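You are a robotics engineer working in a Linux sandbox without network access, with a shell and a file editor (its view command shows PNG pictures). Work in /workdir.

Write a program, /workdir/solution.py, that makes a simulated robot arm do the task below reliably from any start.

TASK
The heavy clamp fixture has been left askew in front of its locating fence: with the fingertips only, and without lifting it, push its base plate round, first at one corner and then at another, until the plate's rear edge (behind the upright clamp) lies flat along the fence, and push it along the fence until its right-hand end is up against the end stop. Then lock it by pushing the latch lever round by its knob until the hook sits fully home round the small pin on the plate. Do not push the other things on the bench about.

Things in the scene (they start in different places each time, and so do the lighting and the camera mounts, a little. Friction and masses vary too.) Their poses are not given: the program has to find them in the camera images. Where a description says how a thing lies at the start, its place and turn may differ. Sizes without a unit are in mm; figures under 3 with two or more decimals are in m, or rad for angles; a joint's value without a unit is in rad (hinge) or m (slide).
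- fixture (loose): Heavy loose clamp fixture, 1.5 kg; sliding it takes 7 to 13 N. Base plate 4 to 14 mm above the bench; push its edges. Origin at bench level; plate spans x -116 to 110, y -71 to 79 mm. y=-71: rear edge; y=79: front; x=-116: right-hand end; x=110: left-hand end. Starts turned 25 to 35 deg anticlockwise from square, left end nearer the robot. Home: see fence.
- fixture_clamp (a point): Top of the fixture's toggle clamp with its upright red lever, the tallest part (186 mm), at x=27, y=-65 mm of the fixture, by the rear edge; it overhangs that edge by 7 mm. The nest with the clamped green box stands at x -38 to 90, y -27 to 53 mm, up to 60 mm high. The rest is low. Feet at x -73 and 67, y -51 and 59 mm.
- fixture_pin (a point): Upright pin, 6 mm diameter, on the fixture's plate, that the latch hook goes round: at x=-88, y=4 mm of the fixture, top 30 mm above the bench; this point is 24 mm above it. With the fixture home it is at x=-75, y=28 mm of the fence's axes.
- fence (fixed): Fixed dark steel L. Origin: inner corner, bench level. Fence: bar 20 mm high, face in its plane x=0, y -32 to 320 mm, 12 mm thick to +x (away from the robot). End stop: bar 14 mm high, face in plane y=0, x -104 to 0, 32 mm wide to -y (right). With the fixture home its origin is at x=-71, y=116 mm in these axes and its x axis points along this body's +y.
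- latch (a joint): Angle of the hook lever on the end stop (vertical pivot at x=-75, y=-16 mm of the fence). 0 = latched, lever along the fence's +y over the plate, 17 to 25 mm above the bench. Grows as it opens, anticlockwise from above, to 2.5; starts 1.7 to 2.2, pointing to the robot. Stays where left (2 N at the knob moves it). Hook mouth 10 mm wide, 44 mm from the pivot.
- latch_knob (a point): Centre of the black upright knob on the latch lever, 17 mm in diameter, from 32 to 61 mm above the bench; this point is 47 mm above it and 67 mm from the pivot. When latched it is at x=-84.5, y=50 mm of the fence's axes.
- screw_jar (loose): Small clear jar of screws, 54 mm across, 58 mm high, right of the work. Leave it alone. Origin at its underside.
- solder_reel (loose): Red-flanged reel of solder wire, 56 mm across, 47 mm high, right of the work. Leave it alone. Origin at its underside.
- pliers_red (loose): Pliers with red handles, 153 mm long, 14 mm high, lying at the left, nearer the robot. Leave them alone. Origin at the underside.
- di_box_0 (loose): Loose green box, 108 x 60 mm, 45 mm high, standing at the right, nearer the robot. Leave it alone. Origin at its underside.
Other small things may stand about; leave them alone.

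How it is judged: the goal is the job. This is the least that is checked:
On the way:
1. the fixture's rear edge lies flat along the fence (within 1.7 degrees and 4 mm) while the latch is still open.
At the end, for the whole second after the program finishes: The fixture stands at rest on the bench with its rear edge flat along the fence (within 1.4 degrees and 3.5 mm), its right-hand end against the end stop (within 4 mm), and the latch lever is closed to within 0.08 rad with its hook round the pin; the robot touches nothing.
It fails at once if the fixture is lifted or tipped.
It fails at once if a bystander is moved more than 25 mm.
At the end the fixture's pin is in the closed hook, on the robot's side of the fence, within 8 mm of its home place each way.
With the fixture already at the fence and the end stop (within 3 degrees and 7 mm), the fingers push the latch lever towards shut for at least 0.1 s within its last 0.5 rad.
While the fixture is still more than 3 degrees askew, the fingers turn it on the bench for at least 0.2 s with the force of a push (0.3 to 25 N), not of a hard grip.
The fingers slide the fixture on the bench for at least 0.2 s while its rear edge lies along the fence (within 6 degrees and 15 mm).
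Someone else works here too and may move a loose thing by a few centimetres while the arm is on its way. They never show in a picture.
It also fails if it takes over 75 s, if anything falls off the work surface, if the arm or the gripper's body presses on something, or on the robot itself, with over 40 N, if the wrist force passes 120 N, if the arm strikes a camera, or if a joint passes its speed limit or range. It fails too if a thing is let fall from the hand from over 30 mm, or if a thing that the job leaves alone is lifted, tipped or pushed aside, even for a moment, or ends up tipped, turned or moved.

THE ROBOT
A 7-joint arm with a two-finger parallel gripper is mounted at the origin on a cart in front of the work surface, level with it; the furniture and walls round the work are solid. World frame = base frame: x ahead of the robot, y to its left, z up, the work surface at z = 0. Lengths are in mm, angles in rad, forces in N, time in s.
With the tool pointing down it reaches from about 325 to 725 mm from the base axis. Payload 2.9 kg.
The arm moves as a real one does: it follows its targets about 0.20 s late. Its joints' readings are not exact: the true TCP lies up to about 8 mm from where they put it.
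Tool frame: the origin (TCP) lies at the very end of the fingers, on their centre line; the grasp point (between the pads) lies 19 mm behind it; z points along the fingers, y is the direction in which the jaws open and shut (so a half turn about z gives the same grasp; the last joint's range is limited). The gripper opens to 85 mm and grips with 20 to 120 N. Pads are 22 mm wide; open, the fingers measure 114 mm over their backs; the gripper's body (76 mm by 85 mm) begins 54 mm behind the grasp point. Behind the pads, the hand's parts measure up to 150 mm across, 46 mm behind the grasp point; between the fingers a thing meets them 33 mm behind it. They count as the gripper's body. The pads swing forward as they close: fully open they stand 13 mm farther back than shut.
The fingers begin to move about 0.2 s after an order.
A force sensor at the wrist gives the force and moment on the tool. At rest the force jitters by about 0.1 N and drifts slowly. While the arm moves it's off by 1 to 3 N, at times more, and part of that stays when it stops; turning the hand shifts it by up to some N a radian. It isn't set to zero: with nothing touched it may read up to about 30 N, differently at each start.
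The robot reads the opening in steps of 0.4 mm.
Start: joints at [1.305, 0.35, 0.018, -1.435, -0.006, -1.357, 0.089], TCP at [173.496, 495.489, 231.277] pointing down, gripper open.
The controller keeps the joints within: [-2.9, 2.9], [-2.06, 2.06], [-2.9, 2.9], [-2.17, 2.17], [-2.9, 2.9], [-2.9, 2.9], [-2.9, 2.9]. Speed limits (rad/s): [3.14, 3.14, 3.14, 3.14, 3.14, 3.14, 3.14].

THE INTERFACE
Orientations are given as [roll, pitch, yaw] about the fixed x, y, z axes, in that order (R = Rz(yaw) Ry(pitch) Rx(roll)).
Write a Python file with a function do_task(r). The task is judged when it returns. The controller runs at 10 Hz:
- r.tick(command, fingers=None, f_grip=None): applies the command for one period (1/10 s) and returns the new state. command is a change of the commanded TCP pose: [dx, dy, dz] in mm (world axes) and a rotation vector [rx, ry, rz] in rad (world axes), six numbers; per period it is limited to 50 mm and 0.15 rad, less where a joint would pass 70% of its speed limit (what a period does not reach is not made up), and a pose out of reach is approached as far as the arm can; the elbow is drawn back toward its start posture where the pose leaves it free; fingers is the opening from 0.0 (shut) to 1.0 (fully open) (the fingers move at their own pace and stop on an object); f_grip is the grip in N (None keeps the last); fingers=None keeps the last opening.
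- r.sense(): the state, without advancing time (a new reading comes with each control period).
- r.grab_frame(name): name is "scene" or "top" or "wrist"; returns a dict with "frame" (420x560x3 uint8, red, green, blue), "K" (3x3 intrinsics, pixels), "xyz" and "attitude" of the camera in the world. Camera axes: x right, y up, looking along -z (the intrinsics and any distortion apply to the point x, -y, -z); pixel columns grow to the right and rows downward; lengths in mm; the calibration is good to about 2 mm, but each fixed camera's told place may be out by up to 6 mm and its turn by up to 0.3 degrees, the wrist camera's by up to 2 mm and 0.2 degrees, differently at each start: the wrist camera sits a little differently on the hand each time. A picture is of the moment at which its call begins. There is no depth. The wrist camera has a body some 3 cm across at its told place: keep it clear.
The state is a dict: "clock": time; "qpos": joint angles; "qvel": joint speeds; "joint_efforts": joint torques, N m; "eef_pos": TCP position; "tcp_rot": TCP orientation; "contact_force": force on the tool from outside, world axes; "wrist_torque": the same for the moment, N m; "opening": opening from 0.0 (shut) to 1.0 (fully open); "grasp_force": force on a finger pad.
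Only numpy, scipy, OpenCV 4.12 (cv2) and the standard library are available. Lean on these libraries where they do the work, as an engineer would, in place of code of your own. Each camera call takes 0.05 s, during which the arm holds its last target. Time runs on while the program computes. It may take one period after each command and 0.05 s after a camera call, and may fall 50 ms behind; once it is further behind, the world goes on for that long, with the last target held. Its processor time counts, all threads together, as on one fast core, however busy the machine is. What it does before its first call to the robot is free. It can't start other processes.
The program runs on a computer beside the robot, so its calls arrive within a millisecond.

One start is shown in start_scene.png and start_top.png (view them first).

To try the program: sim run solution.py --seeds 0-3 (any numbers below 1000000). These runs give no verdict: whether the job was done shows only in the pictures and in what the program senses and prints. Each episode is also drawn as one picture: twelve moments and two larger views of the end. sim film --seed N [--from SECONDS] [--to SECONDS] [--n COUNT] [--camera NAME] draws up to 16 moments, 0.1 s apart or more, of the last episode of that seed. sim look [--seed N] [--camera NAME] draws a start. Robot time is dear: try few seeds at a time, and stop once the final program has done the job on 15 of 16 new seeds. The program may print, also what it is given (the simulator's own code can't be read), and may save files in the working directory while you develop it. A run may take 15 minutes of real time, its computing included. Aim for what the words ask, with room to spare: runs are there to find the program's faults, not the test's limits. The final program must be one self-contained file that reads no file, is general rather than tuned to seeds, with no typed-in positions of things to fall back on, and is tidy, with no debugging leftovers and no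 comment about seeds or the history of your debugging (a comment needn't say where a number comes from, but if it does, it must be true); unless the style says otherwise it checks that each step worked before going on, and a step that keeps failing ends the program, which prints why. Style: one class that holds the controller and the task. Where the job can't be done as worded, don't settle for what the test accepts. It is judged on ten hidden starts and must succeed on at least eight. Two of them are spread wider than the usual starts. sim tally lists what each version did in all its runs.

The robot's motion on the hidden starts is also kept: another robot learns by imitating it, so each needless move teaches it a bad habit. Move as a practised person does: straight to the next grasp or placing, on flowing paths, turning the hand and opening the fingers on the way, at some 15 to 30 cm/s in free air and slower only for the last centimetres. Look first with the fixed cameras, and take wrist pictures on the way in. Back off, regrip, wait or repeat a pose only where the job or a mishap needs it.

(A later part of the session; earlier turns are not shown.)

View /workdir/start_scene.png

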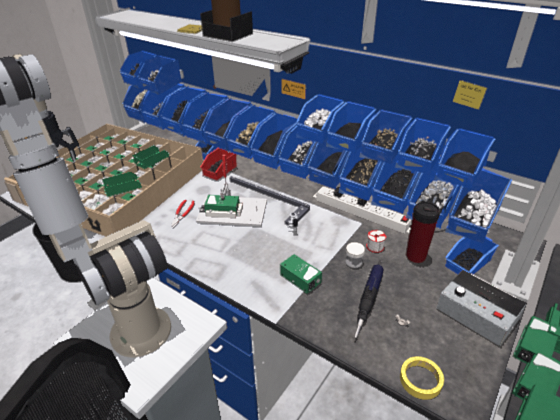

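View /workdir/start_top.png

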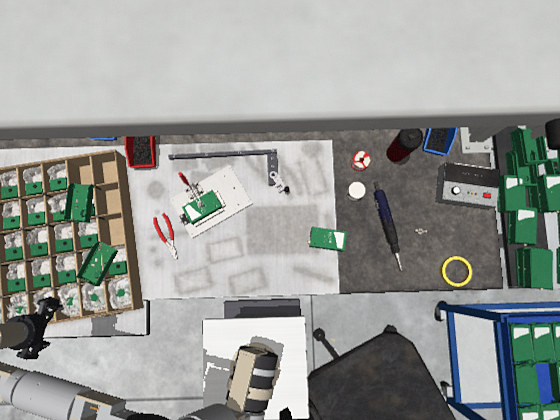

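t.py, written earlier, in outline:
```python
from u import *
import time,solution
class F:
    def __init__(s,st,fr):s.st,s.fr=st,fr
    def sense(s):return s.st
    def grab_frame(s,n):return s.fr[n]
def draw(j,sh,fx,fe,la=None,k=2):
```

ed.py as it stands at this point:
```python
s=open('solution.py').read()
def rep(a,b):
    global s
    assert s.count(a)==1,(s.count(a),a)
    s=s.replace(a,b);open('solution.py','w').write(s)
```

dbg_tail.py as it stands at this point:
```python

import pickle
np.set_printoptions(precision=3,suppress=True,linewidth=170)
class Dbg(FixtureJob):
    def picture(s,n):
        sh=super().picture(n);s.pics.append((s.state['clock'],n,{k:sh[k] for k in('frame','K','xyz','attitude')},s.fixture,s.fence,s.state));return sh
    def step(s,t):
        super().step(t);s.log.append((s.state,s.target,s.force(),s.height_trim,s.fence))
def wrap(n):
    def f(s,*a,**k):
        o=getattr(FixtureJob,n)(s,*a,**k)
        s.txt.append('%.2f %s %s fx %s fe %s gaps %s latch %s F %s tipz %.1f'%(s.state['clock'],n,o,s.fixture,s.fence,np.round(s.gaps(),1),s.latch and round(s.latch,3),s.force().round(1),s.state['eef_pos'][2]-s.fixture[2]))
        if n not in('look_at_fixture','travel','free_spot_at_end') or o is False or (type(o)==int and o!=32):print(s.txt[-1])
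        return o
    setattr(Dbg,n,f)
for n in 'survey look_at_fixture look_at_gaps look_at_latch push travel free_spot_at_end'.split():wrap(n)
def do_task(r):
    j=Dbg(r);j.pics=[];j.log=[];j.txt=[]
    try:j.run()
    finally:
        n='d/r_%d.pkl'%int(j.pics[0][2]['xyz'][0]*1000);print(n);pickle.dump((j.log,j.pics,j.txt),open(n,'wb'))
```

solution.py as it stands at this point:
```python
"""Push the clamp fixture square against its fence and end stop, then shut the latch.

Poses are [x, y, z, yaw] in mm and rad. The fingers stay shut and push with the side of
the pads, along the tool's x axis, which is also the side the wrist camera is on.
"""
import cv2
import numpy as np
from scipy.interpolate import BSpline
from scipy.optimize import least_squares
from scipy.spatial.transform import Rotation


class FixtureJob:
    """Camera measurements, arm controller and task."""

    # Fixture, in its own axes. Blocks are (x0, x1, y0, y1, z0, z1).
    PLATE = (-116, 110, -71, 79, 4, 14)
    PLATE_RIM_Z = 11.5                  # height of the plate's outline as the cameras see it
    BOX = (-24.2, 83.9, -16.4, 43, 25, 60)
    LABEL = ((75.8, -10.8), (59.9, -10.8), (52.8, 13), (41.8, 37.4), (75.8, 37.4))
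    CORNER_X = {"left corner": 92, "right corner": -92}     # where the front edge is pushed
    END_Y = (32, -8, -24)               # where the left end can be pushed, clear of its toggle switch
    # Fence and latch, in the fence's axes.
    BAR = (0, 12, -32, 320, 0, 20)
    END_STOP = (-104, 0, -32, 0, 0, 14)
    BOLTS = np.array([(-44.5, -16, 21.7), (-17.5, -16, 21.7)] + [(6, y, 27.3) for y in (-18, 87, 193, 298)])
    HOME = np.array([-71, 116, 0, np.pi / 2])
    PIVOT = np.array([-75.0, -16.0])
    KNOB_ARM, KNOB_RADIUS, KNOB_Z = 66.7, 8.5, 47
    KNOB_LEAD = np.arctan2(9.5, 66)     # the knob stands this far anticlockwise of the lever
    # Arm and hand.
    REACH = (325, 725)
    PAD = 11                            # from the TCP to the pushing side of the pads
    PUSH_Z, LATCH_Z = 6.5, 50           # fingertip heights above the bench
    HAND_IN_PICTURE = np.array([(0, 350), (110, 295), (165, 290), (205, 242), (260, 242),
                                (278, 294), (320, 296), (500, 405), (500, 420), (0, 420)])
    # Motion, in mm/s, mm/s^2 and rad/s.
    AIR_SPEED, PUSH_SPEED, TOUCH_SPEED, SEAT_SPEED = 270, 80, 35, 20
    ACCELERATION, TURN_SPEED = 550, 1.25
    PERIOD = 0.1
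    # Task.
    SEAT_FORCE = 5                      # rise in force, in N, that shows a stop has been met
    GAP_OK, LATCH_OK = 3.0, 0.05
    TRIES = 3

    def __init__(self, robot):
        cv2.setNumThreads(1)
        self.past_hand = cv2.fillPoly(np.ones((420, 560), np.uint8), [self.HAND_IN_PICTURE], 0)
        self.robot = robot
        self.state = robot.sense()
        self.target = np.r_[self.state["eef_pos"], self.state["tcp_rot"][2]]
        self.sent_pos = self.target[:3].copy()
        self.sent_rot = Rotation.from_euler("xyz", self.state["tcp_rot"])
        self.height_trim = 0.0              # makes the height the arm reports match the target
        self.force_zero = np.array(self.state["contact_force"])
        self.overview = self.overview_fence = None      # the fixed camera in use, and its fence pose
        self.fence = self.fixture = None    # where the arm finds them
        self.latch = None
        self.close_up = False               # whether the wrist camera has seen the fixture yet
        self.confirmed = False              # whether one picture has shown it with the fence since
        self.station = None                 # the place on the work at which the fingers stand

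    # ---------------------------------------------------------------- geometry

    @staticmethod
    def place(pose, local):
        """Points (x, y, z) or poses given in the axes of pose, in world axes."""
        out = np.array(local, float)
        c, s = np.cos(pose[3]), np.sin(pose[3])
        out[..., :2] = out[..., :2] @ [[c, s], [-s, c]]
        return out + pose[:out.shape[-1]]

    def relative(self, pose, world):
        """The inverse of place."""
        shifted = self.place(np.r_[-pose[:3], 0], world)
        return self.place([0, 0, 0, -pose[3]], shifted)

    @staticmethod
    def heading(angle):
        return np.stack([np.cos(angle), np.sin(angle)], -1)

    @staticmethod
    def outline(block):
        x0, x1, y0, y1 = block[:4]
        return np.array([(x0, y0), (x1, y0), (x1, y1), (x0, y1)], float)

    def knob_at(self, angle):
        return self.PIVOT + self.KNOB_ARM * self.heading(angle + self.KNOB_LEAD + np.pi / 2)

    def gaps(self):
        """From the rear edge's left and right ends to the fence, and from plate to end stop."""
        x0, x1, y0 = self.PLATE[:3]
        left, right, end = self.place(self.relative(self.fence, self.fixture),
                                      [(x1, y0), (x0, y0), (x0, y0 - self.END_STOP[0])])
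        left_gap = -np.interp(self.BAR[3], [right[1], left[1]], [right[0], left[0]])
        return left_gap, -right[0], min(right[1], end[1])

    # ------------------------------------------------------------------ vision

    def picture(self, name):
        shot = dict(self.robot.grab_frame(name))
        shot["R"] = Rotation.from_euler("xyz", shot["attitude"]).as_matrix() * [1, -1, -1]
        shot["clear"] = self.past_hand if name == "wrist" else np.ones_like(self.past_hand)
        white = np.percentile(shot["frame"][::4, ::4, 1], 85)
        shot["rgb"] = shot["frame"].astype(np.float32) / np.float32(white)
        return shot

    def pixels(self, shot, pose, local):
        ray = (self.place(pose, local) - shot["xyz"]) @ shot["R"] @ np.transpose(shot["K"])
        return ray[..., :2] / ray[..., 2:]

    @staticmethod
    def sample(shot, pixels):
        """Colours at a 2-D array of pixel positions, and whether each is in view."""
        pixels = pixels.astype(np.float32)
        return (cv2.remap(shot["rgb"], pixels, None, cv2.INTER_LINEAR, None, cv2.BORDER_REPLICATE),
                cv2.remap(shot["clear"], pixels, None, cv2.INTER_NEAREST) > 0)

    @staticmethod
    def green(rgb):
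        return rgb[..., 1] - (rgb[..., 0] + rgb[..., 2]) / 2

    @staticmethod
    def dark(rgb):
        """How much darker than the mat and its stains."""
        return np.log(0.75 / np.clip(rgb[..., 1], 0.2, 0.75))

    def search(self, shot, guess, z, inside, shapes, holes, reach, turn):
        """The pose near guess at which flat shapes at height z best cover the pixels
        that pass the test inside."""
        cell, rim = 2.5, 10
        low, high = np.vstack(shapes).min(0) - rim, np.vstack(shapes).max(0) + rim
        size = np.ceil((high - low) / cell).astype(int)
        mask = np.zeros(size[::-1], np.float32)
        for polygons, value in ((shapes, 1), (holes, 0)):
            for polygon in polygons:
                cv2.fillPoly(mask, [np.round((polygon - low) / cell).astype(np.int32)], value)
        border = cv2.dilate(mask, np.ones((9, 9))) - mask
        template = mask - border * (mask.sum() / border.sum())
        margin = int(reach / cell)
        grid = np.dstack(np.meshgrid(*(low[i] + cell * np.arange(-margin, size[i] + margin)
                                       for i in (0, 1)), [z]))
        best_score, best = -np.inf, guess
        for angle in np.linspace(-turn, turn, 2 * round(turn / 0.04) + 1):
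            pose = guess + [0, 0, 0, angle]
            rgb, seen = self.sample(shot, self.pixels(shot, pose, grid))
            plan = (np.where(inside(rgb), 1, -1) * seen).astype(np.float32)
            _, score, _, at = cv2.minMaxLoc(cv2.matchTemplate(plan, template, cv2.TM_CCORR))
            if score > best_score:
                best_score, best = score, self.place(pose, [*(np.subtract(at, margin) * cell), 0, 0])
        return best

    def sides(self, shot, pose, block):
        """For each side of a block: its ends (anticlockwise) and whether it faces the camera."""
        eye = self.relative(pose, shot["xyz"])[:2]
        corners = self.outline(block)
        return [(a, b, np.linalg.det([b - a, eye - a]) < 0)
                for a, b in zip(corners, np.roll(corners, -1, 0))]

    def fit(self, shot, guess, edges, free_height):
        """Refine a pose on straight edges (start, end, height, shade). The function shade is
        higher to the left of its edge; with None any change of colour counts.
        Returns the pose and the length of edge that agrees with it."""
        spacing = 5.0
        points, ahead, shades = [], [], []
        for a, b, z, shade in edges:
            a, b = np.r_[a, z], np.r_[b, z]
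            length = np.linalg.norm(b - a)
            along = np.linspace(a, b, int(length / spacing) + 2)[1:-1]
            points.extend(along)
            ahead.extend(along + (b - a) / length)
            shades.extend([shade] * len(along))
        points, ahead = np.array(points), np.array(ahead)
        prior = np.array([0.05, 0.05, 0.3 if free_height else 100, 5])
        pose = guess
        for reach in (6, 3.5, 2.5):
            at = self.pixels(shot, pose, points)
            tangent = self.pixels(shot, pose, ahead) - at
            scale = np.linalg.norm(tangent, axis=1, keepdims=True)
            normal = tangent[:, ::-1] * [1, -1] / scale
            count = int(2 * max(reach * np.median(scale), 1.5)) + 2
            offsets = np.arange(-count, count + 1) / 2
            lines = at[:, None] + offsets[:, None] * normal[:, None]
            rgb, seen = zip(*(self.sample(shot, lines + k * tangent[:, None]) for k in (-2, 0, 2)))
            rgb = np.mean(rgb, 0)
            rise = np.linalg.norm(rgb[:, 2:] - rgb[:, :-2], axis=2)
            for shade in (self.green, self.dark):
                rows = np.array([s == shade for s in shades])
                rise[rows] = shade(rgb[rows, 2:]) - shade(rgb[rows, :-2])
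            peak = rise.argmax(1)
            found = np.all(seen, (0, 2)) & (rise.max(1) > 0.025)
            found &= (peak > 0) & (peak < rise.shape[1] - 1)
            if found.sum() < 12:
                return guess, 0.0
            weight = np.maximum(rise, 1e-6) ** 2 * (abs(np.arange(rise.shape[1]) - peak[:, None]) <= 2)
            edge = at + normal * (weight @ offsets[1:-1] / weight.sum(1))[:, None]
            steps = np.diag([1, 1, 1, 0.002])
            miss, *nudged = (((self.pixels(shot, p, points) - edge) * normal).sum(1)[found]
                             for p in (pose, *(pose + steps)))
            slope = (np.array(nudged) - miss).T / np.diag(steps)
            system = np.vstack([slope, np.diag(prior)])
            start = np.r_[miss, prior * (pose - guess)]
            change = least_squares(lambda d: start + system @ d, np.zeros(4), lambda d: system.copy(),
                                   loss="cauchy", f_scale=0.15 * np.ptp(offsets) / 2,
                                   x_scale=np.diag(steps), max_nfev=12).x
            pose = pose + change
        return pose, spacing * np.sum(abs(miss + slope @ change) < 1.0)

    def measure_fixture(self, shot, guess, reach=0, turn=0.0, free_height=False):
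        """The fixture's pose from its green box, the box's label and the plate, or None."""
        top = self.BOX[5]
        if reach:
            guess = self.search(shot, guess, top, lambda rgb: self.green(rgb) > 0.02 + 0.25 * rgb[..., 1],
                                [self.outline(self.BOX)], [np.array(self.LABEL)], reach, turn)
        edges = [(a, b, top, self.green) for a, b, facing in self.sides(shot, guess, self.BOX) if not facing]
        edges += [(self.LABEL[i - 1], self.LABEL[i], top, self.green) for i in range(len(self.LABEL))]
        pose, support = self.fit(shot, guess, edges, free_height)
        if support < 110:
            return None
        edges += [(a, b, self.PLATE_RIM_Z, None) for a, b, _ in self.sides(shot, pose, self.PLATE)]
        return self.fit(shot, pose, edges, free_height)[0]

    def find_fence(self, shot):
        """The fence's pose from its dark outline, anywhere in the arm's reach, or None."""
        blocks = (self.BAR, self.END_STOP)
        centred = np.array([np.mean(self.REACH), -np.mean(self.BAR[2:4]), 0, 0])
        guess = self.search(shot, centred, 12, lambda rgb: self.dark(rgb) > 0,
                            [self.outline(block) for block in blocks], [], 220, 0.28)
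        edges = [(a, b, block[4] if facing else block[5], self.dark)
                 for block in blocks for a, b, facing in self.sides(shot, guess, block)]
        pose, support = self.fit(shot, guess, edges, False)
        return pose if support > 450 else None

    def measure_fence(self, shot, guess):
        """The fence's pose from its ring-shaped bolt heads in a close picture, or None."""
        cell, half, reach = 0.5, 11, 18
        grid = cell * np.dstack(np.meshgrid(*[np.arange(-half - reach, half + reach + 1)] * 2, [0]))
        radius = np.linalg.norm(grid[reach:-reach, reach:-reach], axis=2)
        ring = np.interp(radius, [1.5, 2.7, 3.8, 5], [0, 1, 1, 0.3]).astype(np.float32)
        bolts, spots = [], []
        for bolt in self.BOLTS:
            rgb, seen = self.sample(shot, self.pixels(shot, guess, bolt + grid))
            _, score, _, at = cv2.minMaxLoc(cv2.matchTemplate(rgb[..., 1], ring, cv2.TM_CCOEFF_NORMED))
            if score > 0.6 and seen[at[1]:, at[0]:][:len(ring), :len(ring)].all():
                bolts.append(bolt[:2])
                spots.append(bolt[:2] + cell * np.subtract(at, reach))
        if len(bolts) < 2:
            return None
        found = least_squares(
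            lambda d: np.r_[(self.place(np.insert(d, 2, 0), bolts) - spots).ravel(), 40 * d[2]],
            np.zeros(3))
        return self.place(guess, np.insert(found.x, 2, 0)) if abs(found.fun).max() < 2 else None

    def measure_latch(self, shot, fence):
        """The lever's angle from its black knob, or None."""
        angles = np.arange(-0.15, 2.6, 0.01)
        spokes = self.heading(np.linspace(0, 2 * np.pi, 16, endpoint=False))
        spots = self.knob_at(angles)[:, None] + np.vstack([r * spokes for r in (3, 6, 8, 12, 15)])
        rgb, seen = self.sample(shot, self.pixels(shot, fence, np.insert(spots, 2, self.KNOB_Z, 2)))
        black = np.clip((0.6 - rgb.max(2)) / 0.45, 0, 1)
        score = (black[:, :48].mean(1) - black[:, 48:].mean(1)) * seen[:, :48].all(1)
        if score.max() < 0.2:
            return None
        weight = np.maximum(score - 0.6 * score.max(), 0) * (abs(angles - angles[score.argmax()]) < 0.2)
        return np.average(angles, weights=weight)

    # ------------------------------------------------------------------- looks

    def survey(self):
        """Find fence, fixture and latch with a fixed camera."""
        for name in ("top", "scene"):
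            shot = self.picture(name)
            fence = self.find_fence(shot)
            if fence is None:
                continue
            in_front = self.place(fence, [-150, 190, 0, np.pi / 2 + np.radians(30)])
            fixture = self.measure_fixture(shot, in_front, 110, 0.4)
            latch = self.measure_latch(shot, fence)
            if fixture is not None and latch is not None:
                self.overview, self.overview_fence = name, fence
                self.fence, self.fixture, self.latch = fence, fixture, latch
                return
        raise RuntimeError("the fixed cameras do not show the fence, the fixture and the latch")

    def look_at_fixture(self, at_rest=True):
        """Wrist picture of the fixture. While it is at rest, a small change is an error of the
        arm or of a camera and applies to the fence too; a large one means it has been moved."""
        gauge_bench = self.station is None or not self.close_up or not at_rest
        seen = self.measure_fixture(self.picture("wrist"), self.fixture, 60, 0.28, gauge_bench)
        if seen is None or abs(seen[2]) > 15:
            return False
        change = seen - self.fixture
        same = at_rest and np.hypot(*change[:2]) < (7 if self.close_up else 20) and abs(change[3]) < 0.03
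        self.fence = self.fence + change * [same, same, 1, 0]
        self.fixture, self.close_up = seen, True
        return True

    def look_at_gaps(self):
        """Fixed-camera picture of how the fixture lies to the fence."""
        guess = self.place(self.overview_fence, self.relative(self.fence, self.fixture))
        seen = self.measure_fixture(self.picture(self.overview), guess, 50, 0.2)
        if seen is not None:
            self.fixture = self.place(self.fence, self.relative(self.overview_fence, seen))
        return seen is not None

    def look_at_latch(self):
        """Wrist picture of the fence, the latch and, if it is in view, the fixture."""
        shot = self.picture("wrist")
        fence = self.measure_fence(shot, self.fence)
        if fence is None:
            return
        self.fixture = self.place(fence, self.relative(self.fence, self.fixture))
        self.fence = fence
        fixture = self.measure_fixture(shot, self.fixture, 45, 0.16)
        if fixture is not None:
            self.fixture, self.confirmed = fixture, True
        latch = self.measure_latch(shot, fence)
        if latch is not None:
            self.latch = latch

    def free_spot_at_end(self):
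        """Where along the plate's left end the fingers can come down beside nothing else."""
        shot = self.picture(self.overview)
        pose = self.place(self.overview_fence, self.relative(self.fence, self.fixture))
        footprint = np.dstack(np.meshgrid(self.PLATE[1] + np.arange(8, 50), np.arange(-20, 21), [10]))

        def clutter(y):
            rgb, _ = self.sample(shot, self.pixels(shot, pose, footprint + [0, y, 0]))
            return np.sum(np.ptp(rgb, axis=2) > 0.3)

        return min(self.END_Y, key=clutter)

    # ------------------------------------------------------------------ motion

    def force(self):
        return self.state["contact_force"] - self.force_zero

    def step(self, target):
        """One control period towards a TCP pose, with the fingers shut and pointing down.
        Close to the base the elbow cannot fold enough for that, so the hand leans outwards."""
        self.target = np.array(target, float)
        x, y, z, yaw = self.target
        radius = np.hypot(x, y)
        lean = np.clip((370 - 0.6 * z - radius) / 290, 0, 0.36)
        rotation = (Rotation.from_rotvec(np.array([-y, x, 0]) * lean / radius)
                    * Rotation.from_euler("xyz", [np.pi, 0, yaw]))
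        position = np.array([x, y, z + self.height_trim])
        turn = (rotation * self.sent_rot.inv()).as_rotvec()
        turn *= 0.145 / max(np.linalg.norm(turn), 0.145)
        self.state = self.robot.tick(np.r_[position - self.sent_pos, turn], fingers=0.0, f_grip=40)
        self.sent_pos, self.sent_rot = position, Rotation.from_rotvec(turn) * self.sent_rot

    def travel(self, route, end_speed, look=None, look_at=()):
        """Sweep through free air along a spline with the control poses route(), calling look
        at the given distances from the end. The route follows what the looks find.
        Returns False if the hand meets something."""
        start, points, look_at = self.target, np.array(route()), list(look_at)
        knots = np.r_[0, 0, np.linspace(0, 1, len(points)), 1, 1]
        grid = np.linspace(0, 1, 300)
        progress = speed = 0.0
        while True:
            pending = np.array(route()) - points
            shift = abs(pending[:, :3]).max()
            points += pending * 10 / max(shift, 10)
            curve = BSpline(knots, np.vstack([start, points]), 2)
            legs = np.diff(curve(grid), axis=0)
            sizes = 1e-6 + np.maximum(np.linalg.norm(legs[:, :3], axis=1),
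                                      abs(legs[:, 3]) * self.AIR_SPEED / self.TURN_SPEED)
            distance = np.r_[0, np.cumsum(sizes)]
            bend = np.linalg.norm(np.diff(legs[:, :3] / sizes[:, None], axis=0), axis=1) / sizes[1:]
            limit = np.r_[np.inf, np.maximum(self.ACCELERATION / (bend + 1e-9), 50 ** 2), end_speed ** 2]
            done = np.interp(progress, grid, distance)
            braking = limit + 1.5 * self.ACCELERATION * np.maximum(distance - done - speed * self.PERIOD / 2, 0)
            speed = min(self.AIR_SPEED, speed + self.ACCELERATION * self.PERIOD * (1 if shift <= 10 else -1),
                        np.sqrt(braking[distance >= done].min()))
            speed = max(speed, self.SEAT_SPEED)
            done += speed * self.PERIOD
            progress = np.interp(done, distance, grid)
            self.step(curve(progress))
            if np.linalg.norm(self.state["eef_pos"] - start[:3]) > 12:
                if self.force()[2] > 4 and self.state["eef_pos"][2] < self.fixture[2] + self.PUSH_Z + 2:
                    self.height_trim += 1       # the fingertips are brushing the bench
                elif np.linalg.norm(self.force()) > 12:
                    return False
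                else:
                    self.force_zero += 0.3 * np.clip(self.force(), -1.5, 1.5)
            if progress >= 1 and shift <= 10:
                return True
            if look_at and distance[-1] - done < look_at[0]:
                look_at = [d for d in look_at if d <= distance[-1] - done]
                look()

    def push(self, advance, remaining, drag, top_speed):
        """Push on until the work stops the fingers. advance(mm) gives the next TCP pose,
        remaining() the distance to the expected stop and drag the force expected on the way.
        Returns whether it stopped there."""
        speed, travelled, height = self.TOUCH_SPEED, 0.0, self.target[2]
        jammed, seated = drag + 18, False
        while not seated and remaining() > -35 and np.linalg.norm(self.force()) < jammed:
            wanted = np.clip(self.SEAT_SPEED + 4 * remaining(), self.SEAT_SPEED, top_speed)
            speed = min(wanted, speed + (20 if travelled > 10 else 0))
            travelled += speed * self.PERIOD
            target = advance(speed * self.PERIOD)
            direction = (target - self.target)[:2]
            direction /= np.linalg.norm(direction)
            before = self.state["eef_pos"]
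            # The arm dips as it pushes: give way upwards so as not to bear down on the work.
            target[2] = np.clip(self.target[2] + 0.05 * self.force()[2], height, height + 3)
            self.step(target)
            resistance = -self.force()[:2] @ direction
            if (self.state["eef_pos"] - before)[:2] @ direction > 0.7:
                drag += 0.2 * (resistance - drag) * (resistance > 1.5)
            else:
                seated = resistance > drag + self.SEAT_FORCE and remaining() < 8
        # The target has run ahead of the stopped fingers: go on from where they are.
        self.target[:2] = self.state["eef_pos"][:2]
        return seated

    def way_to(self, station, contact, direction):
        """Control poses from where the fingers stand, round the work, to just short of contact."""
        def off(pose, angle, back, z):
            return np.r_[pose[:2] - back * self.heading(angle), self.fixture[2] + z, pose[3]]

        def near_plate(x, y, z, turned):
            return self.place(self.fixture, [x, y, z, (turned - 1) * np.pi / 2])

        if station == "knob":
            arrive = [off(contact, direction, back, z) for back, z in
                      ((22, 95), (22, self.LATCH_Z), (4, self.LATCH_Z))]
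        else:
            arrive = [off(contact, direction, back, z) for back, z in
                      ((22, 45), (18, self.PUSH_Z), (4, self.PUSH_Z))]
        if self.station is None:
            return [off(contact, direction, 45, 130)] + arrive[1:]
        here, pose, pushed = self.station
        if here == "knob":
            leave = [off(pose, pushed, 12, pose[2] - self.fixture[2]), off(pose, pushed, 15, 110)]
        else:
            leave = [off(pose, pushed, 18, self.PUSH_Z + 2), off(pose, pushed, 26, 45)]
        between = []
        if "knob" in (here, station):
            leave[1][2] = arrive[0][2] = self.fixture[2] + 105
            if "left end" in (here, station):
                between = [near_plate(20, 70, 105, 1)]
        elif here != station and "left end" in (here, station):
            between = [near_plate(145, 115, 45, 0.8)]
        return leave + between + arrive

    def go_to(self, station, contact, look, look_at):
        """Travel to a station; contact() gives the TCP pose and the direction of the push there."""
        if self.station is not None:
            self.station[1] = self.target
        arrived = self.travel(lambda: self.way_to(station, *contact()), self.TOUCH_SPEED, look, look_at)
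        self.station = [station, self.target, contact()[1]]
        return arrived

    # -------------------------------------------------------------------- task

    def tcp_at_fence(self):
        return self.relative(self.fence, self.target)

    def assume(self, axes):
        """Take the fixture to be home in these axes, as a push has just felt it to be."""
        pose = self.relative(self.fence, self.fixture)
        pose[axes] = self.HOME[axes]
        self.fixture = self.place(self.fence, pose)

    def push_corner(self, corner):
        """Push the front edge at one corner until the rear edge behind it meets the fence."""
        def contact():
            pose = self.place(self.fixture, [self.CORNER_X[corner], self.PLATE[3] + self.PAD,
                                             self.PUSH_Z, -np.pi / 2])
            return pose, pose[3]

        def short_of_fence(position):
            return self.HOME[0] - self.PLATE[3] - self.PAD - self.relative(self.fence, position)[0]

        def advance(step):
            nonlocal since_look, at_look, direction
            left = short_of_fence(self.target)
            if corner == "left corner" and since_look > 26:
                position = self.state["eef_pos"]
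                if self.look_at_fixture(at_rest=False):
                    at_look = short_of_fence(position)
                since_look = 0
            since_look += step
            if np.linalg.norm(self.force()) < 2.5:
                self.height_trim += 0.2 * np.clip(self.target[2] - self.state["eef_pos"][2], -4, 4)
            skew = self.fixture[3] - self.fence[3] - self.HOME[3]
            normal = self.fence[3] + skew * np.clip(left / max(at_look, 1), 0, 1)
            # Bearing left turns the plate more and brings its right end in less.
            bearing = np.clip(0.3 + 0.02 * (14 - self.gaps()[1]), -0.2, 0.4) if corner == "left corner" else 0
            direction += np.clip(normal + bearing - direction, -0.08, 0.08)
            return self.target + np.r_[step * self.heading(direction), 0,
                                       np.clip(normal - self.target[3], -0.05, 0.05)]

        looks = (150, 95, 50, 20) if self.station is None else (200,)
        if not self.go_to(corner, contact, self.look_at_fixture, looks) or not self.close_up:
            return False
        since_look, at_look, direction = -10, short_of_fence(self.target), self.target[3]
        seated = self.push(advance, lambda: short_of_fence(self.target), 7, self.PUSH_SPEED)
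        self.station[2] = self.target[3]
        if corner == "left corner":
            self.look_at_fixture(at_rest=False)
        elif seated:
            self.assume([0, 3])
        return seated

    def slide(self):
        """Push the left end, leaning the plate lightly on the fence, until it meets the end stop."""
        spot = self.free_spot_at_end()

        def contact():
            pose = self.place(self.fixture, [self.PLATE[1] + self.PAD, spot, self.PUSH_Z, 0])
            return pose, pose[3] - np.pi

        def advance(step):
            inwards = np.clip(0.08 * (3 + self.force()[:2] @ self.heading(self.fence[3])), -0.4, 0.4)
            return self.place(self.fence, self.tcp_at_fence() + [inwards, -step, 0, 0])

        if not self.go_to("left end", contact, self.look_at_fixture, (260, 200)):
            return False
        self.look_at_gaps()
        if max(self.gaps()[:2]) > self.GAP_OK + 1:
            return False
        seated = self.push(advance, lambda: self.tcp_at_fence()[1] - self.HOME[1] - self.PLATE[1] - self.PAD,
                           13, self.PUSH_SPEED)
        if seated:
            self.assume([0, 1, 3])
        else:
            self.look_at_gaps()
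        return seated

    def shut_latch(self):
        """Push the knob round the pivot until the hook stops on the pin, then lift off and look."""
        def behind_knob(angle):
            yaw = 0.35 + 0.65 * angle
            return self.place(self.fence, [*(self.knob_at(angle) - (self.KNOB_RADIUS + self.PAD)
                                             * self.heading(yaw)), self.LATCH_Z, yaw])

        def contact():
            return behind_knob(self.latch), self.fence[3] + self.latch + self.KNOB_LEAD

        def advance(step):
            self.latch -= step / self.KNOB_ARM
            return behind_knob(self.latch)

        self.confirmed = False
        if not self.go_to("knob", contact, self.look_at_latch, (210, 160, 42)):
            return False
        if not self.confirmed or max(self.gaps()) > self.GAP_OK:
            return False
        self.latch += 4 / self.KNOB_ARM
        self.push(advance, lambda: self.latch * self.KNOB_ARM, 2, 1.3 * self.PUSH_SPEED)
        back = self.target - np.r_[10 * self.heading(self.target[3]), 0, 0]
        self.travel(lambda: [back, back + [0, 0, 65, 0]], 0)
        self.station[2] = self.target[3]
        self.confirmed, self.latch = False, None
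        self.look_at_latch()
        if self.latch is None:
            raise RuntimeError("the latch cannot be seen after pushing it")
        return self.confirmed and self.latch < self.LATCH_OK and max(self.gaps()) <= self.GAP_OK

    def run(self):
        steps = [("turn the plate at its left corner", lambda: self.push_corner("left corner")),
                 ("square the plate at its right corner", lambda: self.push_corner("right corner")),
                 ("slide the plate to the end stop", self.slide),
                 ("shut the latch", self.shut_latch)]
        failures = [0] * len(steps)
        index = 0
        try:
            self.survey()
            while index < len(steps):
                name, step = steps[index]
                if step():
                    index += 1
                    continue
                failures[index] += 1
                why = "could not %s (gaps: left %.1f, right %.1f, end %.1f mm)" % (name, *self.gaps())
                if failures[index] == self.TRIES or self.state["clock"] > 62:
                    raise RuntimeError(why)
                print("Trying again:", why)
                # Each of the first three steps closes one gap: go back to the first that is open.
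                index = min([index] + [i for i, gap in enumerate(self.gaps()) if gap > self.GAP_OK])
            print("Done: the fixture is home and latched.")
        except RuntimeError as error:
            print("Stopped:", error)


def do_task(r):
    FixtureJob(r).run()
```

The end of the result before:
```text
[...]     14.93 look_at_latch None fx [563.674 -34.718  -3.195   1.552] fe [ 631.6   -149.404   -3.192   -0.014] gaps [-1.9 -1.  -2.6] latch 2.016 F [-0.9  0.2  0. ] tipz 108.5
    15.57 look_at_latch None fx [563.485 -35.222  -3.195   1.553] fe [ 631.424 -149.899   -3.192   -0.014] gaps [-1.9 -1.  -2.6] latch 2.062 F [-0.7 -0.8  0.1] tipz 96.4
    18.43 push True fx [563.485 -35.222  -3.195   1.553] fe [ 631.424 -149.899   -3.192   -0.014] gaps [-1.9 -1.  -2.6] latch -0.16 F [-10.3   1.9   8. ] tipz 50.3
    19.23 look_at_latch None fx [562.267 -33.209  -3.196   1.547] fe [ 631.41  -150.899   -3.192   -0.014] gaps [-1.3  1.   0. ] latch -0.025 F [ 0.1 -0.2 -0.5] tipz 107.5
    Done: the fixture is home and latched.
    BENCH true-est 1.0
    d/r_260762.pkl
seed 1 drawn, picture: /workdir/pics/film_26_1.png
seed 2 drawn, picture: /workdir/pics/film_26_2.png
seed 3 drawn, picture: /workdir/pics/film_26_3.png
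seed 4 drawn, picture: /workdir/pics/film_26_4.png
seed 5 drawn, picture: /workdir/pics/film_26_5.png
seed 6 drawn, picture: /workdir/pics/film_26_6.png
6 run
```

```bash
cd /workdir; cat > v2.py <<'E'
from t import *
o=[]
for p in ['d/r_262645.pkl','d/r_252982.pkl']:
  log,pics,txt=pickle.load(open(p,'rb'))
  for t,n,f,fx,fe,st in pics:
    if n=='wrist' and (5.8<t<10.5 or 13.9<t<14.2):
      j=solution.FixtureJob(F(st,{n:f}));o.append(draw(j,j.picture(n),fx,fe,None,.9));print(t)
cv2.imwrite('a.png',np.vstack([np.hstack(o[i:i+4]) for i in range(0,len(o),4)]))
for p in glob.glob('d/r_*'):
  log,pics,txt=pickle.load(open(p,'rb'));Q=np.array([l[0]['qpos'] for l in log]);V=np.abs([l[0]['qvel'] for l in log]);i=V.max(1).argmax()
  print(p,Q.min(0).round(2),log[i][0]['clock'],V[i].round(1))
E
python3 v2.py
```

View /workdir/a.png

```text
6.1167
9.3167
9.6667
14.1667
6.2083
9.2083
9.5583
14.0583
d/r_276373.pkl [-0.41  0.05 -0.52 -2.05 -0.14 -1.36 -2.07] 18.0833 [0.3 0.  0.1 0.  0.4 0.  1.1]
d/r_260762.pkl [-0.36  0.07 -0.48 -2.08 -0.14 -1.36 -2.03] 17.425 [0.3 0.  0.2 0.  0.1 0.  1.3]
d/r_252982.pkl [-0.33  0.1  -0.45 -2.01 -0.16 -1.36 -1.78] 16.9083 [0.1 0.1 0.1 0.2 0.1 0.1 1.2]
d/r_276596.pkl [-0.28  0.17 -0.36 -1.97 -0.19 -1.36 -1.84] 17.9667 [0.2 0.2 0.1 0.2 0.1 0.1 1.4]
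d/r_262645.pkl [-0.31  0.04 -0.51 -2.13 -0.07 -1.36 -1.94] 16.7167 [0.4 0.  0.1 0.  0.1 0.  1.2]
d/r_277895.pkl [-0.24  0.13 -0.4  -2.04 -0.16 -1.36 -1.94] 16.6417 [0.4 0.  0.2 0.  0.1 0.  1.2]
d/r_278563.pkl [-0.31  0.1  -0.43 -2.05 -0.15 -1.36 -2.  ] 17.325 [0.3 0.  0.2 0.  0.1 0.  1.3]
```

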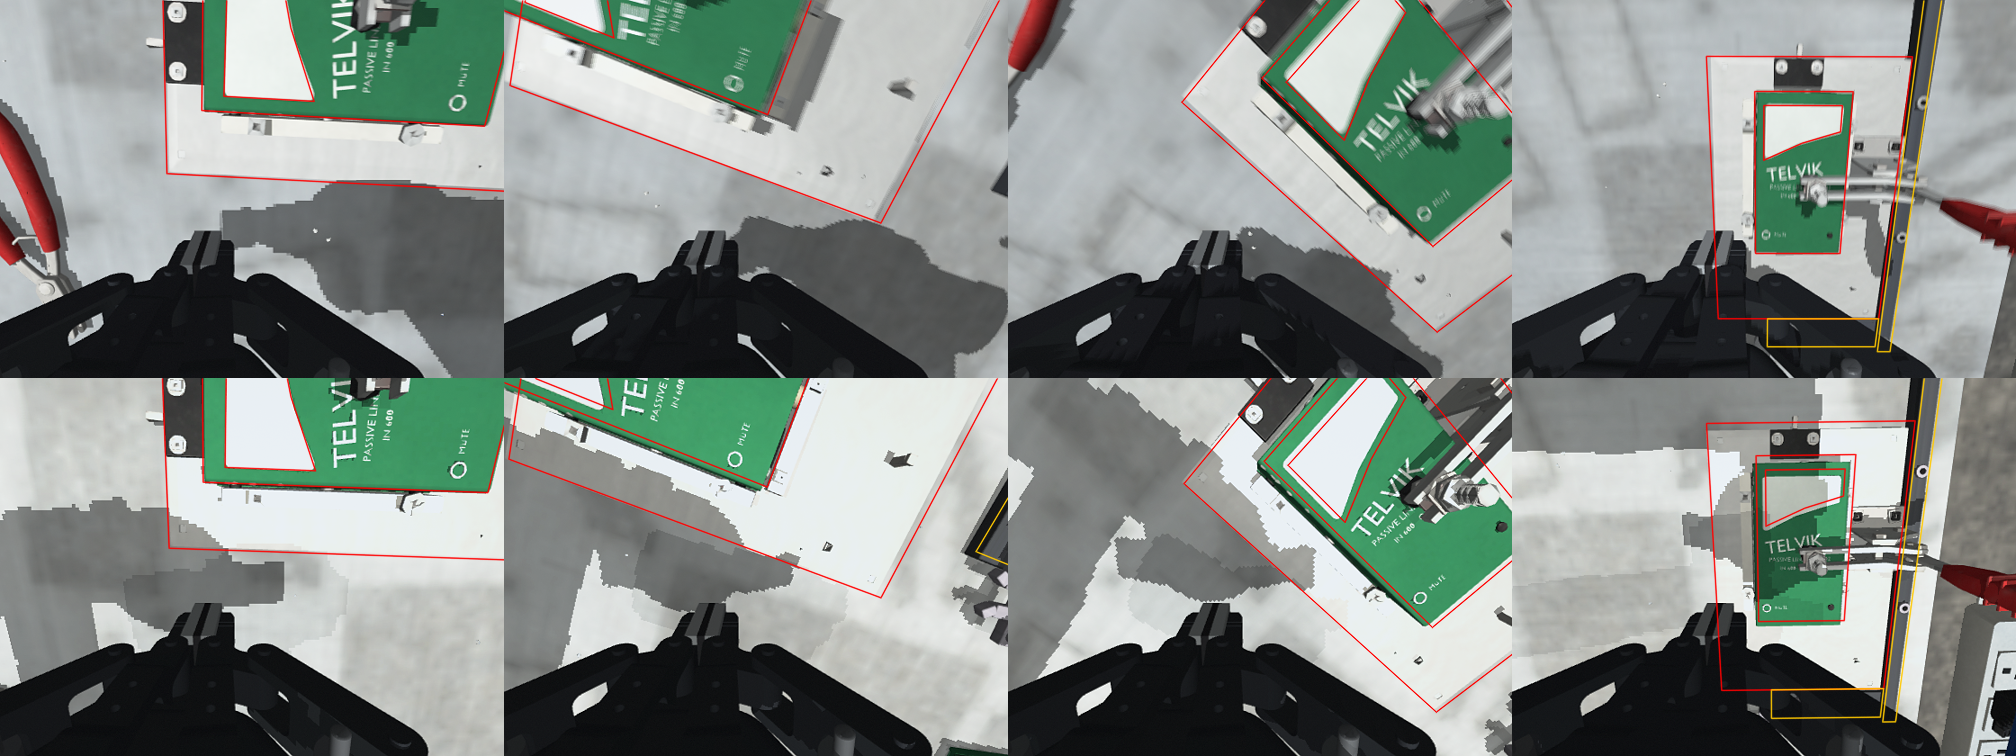

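```bash
cd /workdir; python3 - <<'E'
from ed import rep
rep("PLATE_RIM_Z = 11.5 ","PLATE_RIM_Z = 9.1  ")
rep("43, 25, 60)","43, 23, 57.6)")
rep("(-44.5, -16, 21.7), (-17.5, -16, 21.7)] + [(6, y, 27.3)","(-44.5, -16, 19.3), (-17.5, -16, 19.3)] + [(6, y, 24.9)")
rep("6.5, 50 ","6.0, 50 ")
rep("abs(miss + slope @ change) < 1.0)","abs(miss + slope @ change) < max(1.0, 0.8 * np.median(scale)))")
rep('''        edges = [(a, b, top, self.green) for a, b, facing in self.sides(shot, guess, self.BOX) if not facing]
''','''        # From afar the box's top runs into its green sides, so only its far edges are sharp.
        edges = [(a, b, top, self.green) for a, b, facing in self.sides(shot, guess, self.BOX)
                 if shot["name"] == "wrist" or not facing]
''')
rep("dict(self.robot.grab_frame(name))","dict(self.robot.grab_frame(name), name=name)")
rep("0.5, 11, 18","0.5, 11, 24")
rep("score > 0.6 and","score > 0.5 and")
s=open('solution.py').read()
rep(s[s.index("    def look_at_fixture"):s.index("    def look_at_latch")],'''    def fixture_by_fence(self):
        """The fixture's pose in the fence's axes from the fixed camera, or None."""
        guess = self.place(self.overview_fence, self.relative(self.fence, self.fixture))
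        seen = self.measure_fixture(self.picture(self.overview), guess, 60, 0.2)
        return None if seen is None else self.relative(self.overview_fence, seen)

    def look_from_afar(self):
        seen = self.fixture_by_fence()
        if seen is not None:
            self.fixture = self.place(self.fence, seen)
        return seen is not None

    def look_at_fixture(self, gauge_bench=False):
        """Wrist picture of the fixture; from its apparent size it can also gauge the bench's height."""
        seen = self.measure_fixture(self.picture("wrist"), self.fixture, 70, 0.28, gauge_bench)
        if seen is None or abs(seen[2]) > 15:
            return False
        self.fixture, self.fence = seen, np.r_[self.fence[:2], seen[2], self.fence[3]]
        return True

    def look_on_way_in(self):
        """Find the fixture as the arm will meet it, and place the fence from it. A small change
        between wrist pictures is the arm's own error; after a large one, look at both afresh."""
        before = self.fixture
        if not self.look_at_fixture(gauge_bench=True):
            return
        shift = self.fixture - before
        if not self.close_up or np.hypot(*shift[:2]) > 6:
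            seen = self.fixture_by_fence()
            shift = np.zeros(4) if seen is None else self.fixture - self.place(self.fence, seen)
        self.fence, self.close_up = self.fence + shift * [1, 1, 0, 0], True

''')
rep("if self.look_at_fixture(at_rest=False):","if self.look_at_fixture(gauge_bench=True):")
rep("            self.look_at_fixture(at_rest=False)\n","            self.look_at_fixture(gauge_bench=True)\n")
rep('''        looks = (150, 95, 50, 20) if self.station is None else (200,)
        if not self.go_to(corner, contact, self.look_at_fixture, looks) or not self.close_up:
''','''        if corner == "left corner":
            arrived = self.go_to(corner, contact, self.look_on_way_in, (150, 95, 50, 20))
        else:
            arrived = self.go_to(corner, contact, self.look_at_fixture, (170,))
        if not (arrived and self.close_up):
''')
rep('''(260, 200)):
            return False
        self.look_at_gaps()
        if max(self.gaps()[:2]) > self.GAP_OK + 1:''','''(200,))
        self.look_from_afar()
        if not arrived or max(self.gaps()[:2]) > self.GAP_OK + 1:''')
rep('''if not self.go_to("left end"''','''arrived = self.go_to("left end"''')
rep("            self.look_at_gaps()\n","            self.look_from_afar()\n")
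rep('''        self.confirmed = False
        if not self.go_to("knob", contact, self.look_at_latch, (210, 160, 42)):
            return False
        if not self.confirmed or max(self.gaps()) > self.GAP_OK:
''','''        arrived = self.go_to("knob", contact, self.look_at_latch, (160, 42))
        if not arrived or max(self.gaps()) > self.GAP_OK:
''')
rep('''        self.confirmed, self.latch = False, None
        self.look_at_latch()
        if self.latch is None:
            raise RuntimeError("the latch cannot be seen after pushing it")
        return self.confirmed and self.latch''','''        if not self.look_at_latch():
            raise RuntimeError("the latch has been pushed, but the wrist camera cannot confirm the result")
        return self.latch''')
s=open('solution.py').read()
rep(s[s.index("    def look_at_latch"):s.index("    def free_spot")],'''    def look_at_latch(self):
        """Wrist picture of fence, fixture and latch. Returns whether it showed all three."""
        shot = self.picture("wrist")
        fence = self.measure_fence(shot, self.fence)
        if fence is None:
            return False
        self.fixture = self.place(fence, self.relative(self.fence, self.fixture))
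        self.fence = fence
        fixture = self.measure_fixture(shot, self.fixture, 45, 0.16)
        if fixture is not None:
            self.fixture = fixture
        latch = self.measure_latch(shot, fence)
        if latch is not None:
            self.latch = latch
        return fixture is not None and latch is not None

''')
rep("        self.confirmed = False              # whether one picture has shown it with the fence since\n","")
rep('''> 12:
                    return False''','''> 12:
                    self.target[:3] = self.state["eef_pos"]
                    return False''')
rep('''        here, pose, pushed = self.station
        if here == "knob":
            leave = [off(pose, pushed, 12, pose[2] - self.fixture[2]), off(pose, pushed, 15, 110)]
        else:
            leave = [off(pose, pushed, 18, self.PUSH_Z + 2), off(pose, pushed, 26, 45)]
''','''        here, height = self.station, start[2] - self.fixture[2]
        pushed = start[3] - np.pi * (here == "left end")
        leave = [off(start, pushed, 14, height + 2), off(start, pushed, 22, max(height, 45))]
''')
rep("def way_to(self, station, contact","def way_to(self, start, station, contact")
rep('"""Control poses from where the fingers stand, round','"""Control poses from start, round')
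rep('''        if self.station is not None:
            self.station[1] = self.target
        arrived = self.travel(lambda: self.way_to(station, *contact()), self.TOUCH_SPEED, look, look_at)
        self.station = [station, self.target, contact()[1]]
''','''        start = self.target
        arrived = self.travel(lambda: self.way_to(start, station, *contact()), self.TOUCH_SPEED, look, look_at)
        self.station = station
''')
rep('''        self.station[2] = self.target[3]
        if corner''','''        if corner''')
rep("        self.station[2] = self.target[3]\n","")
rep('''        def near_plate(x, y, z, turned):
            return self.place(self.fixture, [x, y, z, (turned - 1) * np.pi / 2])

''','')
rep("near_plate(20, 70, 105, 1)]","self.place(self.fixture, [20, 70, 105, 0])]          # in front of the clamp")
rep("near_plate(145, 115, 45, 0.8)]","self.place(self.fixture, [145, 115, 45, -0.3])]          # round the front left corner")
E
sed -i 's/look_at_gaps/look_from_afar look_on_way_in/' dbg_tail.py
sed -i "s/('look_at_fixture','travel',/('look_at_fixture','look_on_way_in','travel',/" dbg_tail.py
cat > t3.py <<'E'
from t import *
rng=np.random.default_rng(0)
for p in sorted(glob.glob('d/r_*')):
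  log,pics,txt=pickle.load(open(p,'rb'));r=[]
  for t,n,f,fx,fe,st in pics:
    if n=='wrist' and t<11:
      j=solution.FixtureJob(F(st,{n:f}));sh=j.picture(n);a=j.measure_fixture(sh,fx,70,.28,True)
      if a is None:r.append('%.1f:None'%t);continue
      e=[]
      for k in range(8):
        b=j.measure_fixture(sh,a+np.r_[45*j.heading(rng.uniform(0,7)),rng.normal()*3,rng.uniform(-.2,.2)],70,.28,True);e.append(np.nan if b is None else np.abs((b-a)*[1,1,1,100]).max())
      r.append('%.1f:%.1f/%d'%(t,np.nanmax(e),np.isnan(e).sum()))
  print(p,*r)
E
OMP_NUM_THREADS=1 python3 t3.py
```

```text
d/r_252982.pkl 2.0:0.0/0 2.4:0.0/0 2.7:0.0/0 3.0:0.0/0 4.0:0.0/0 4.5:0.0/0 4.9:0.0/0 5.5:0.0/0 6.2:0.0/0 9.2:0.1/0 9.6:0.1/0
d/r_260762.pkl 1.9:0.0/0 2.3:0.0/0 2.7:0.0/0 2.9:0.0/0 3.9:0.0/0 4.4:0.0/0 4.8:0.0/0 5.5:0.0/0 6.2:0.0/0 9.4:0.2/0 9.8:0.0/0
d/r_262645.pkl 1.8:0.0/0 2.2:0.1/0 2.5:0.2/0 2.8:0.1/0 3.8:0.0/0 4.3:0.0/0 4.7:0.0/0 5.4:0.0/0 6.1:0.0/0 9.3:0.3/0 9.7:0.0/0
d/r_276373.pkl 2.1:0.1/0 2.5:0.0/0 2.8:0.1/0 3.1:0.0/0 4.1:0.0/0 4.6:0.0/0 5.0:0.0/0 5.8:0.0/0 5.9:0.0/0 6.7:0.0/0 10.1:0.0/0 10.4:0.0/0
d/r_276596.pkl 1.8:0.1/0 2.2:0.1/0 2.5:0.0/0 2.8:0.0/0 3.8:0.0/0 4.3:0.0/0 4.7:0.0/0 5.3:0.0/0 5.6:0.0/0 6.4:0.0/0 9.6:0.0/0 9.9:0.1/0
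d/r_277895.pkl 1.8:0.0/0 2.1:0.0/0 2.5:0.0/0 2.7:0.0/0 3.7:0.0/0 4.2:0.0/0 4.6:0.0/0 5.3:0.0/0 6.0:0.0/0 9.1:0.2/0 9.5:0.0/0
d/r_278563.pkl 1.8:0.0/0 2.2:0.1/0 2.5:0.1/0 2.8:0.1/0 3.8:0.0/0 4.3:0.1/0 4.7:0.0/0 5.4:0.0/0 6.1:0.0/0 9.3:0.0/0 9.7:0.0/0
```

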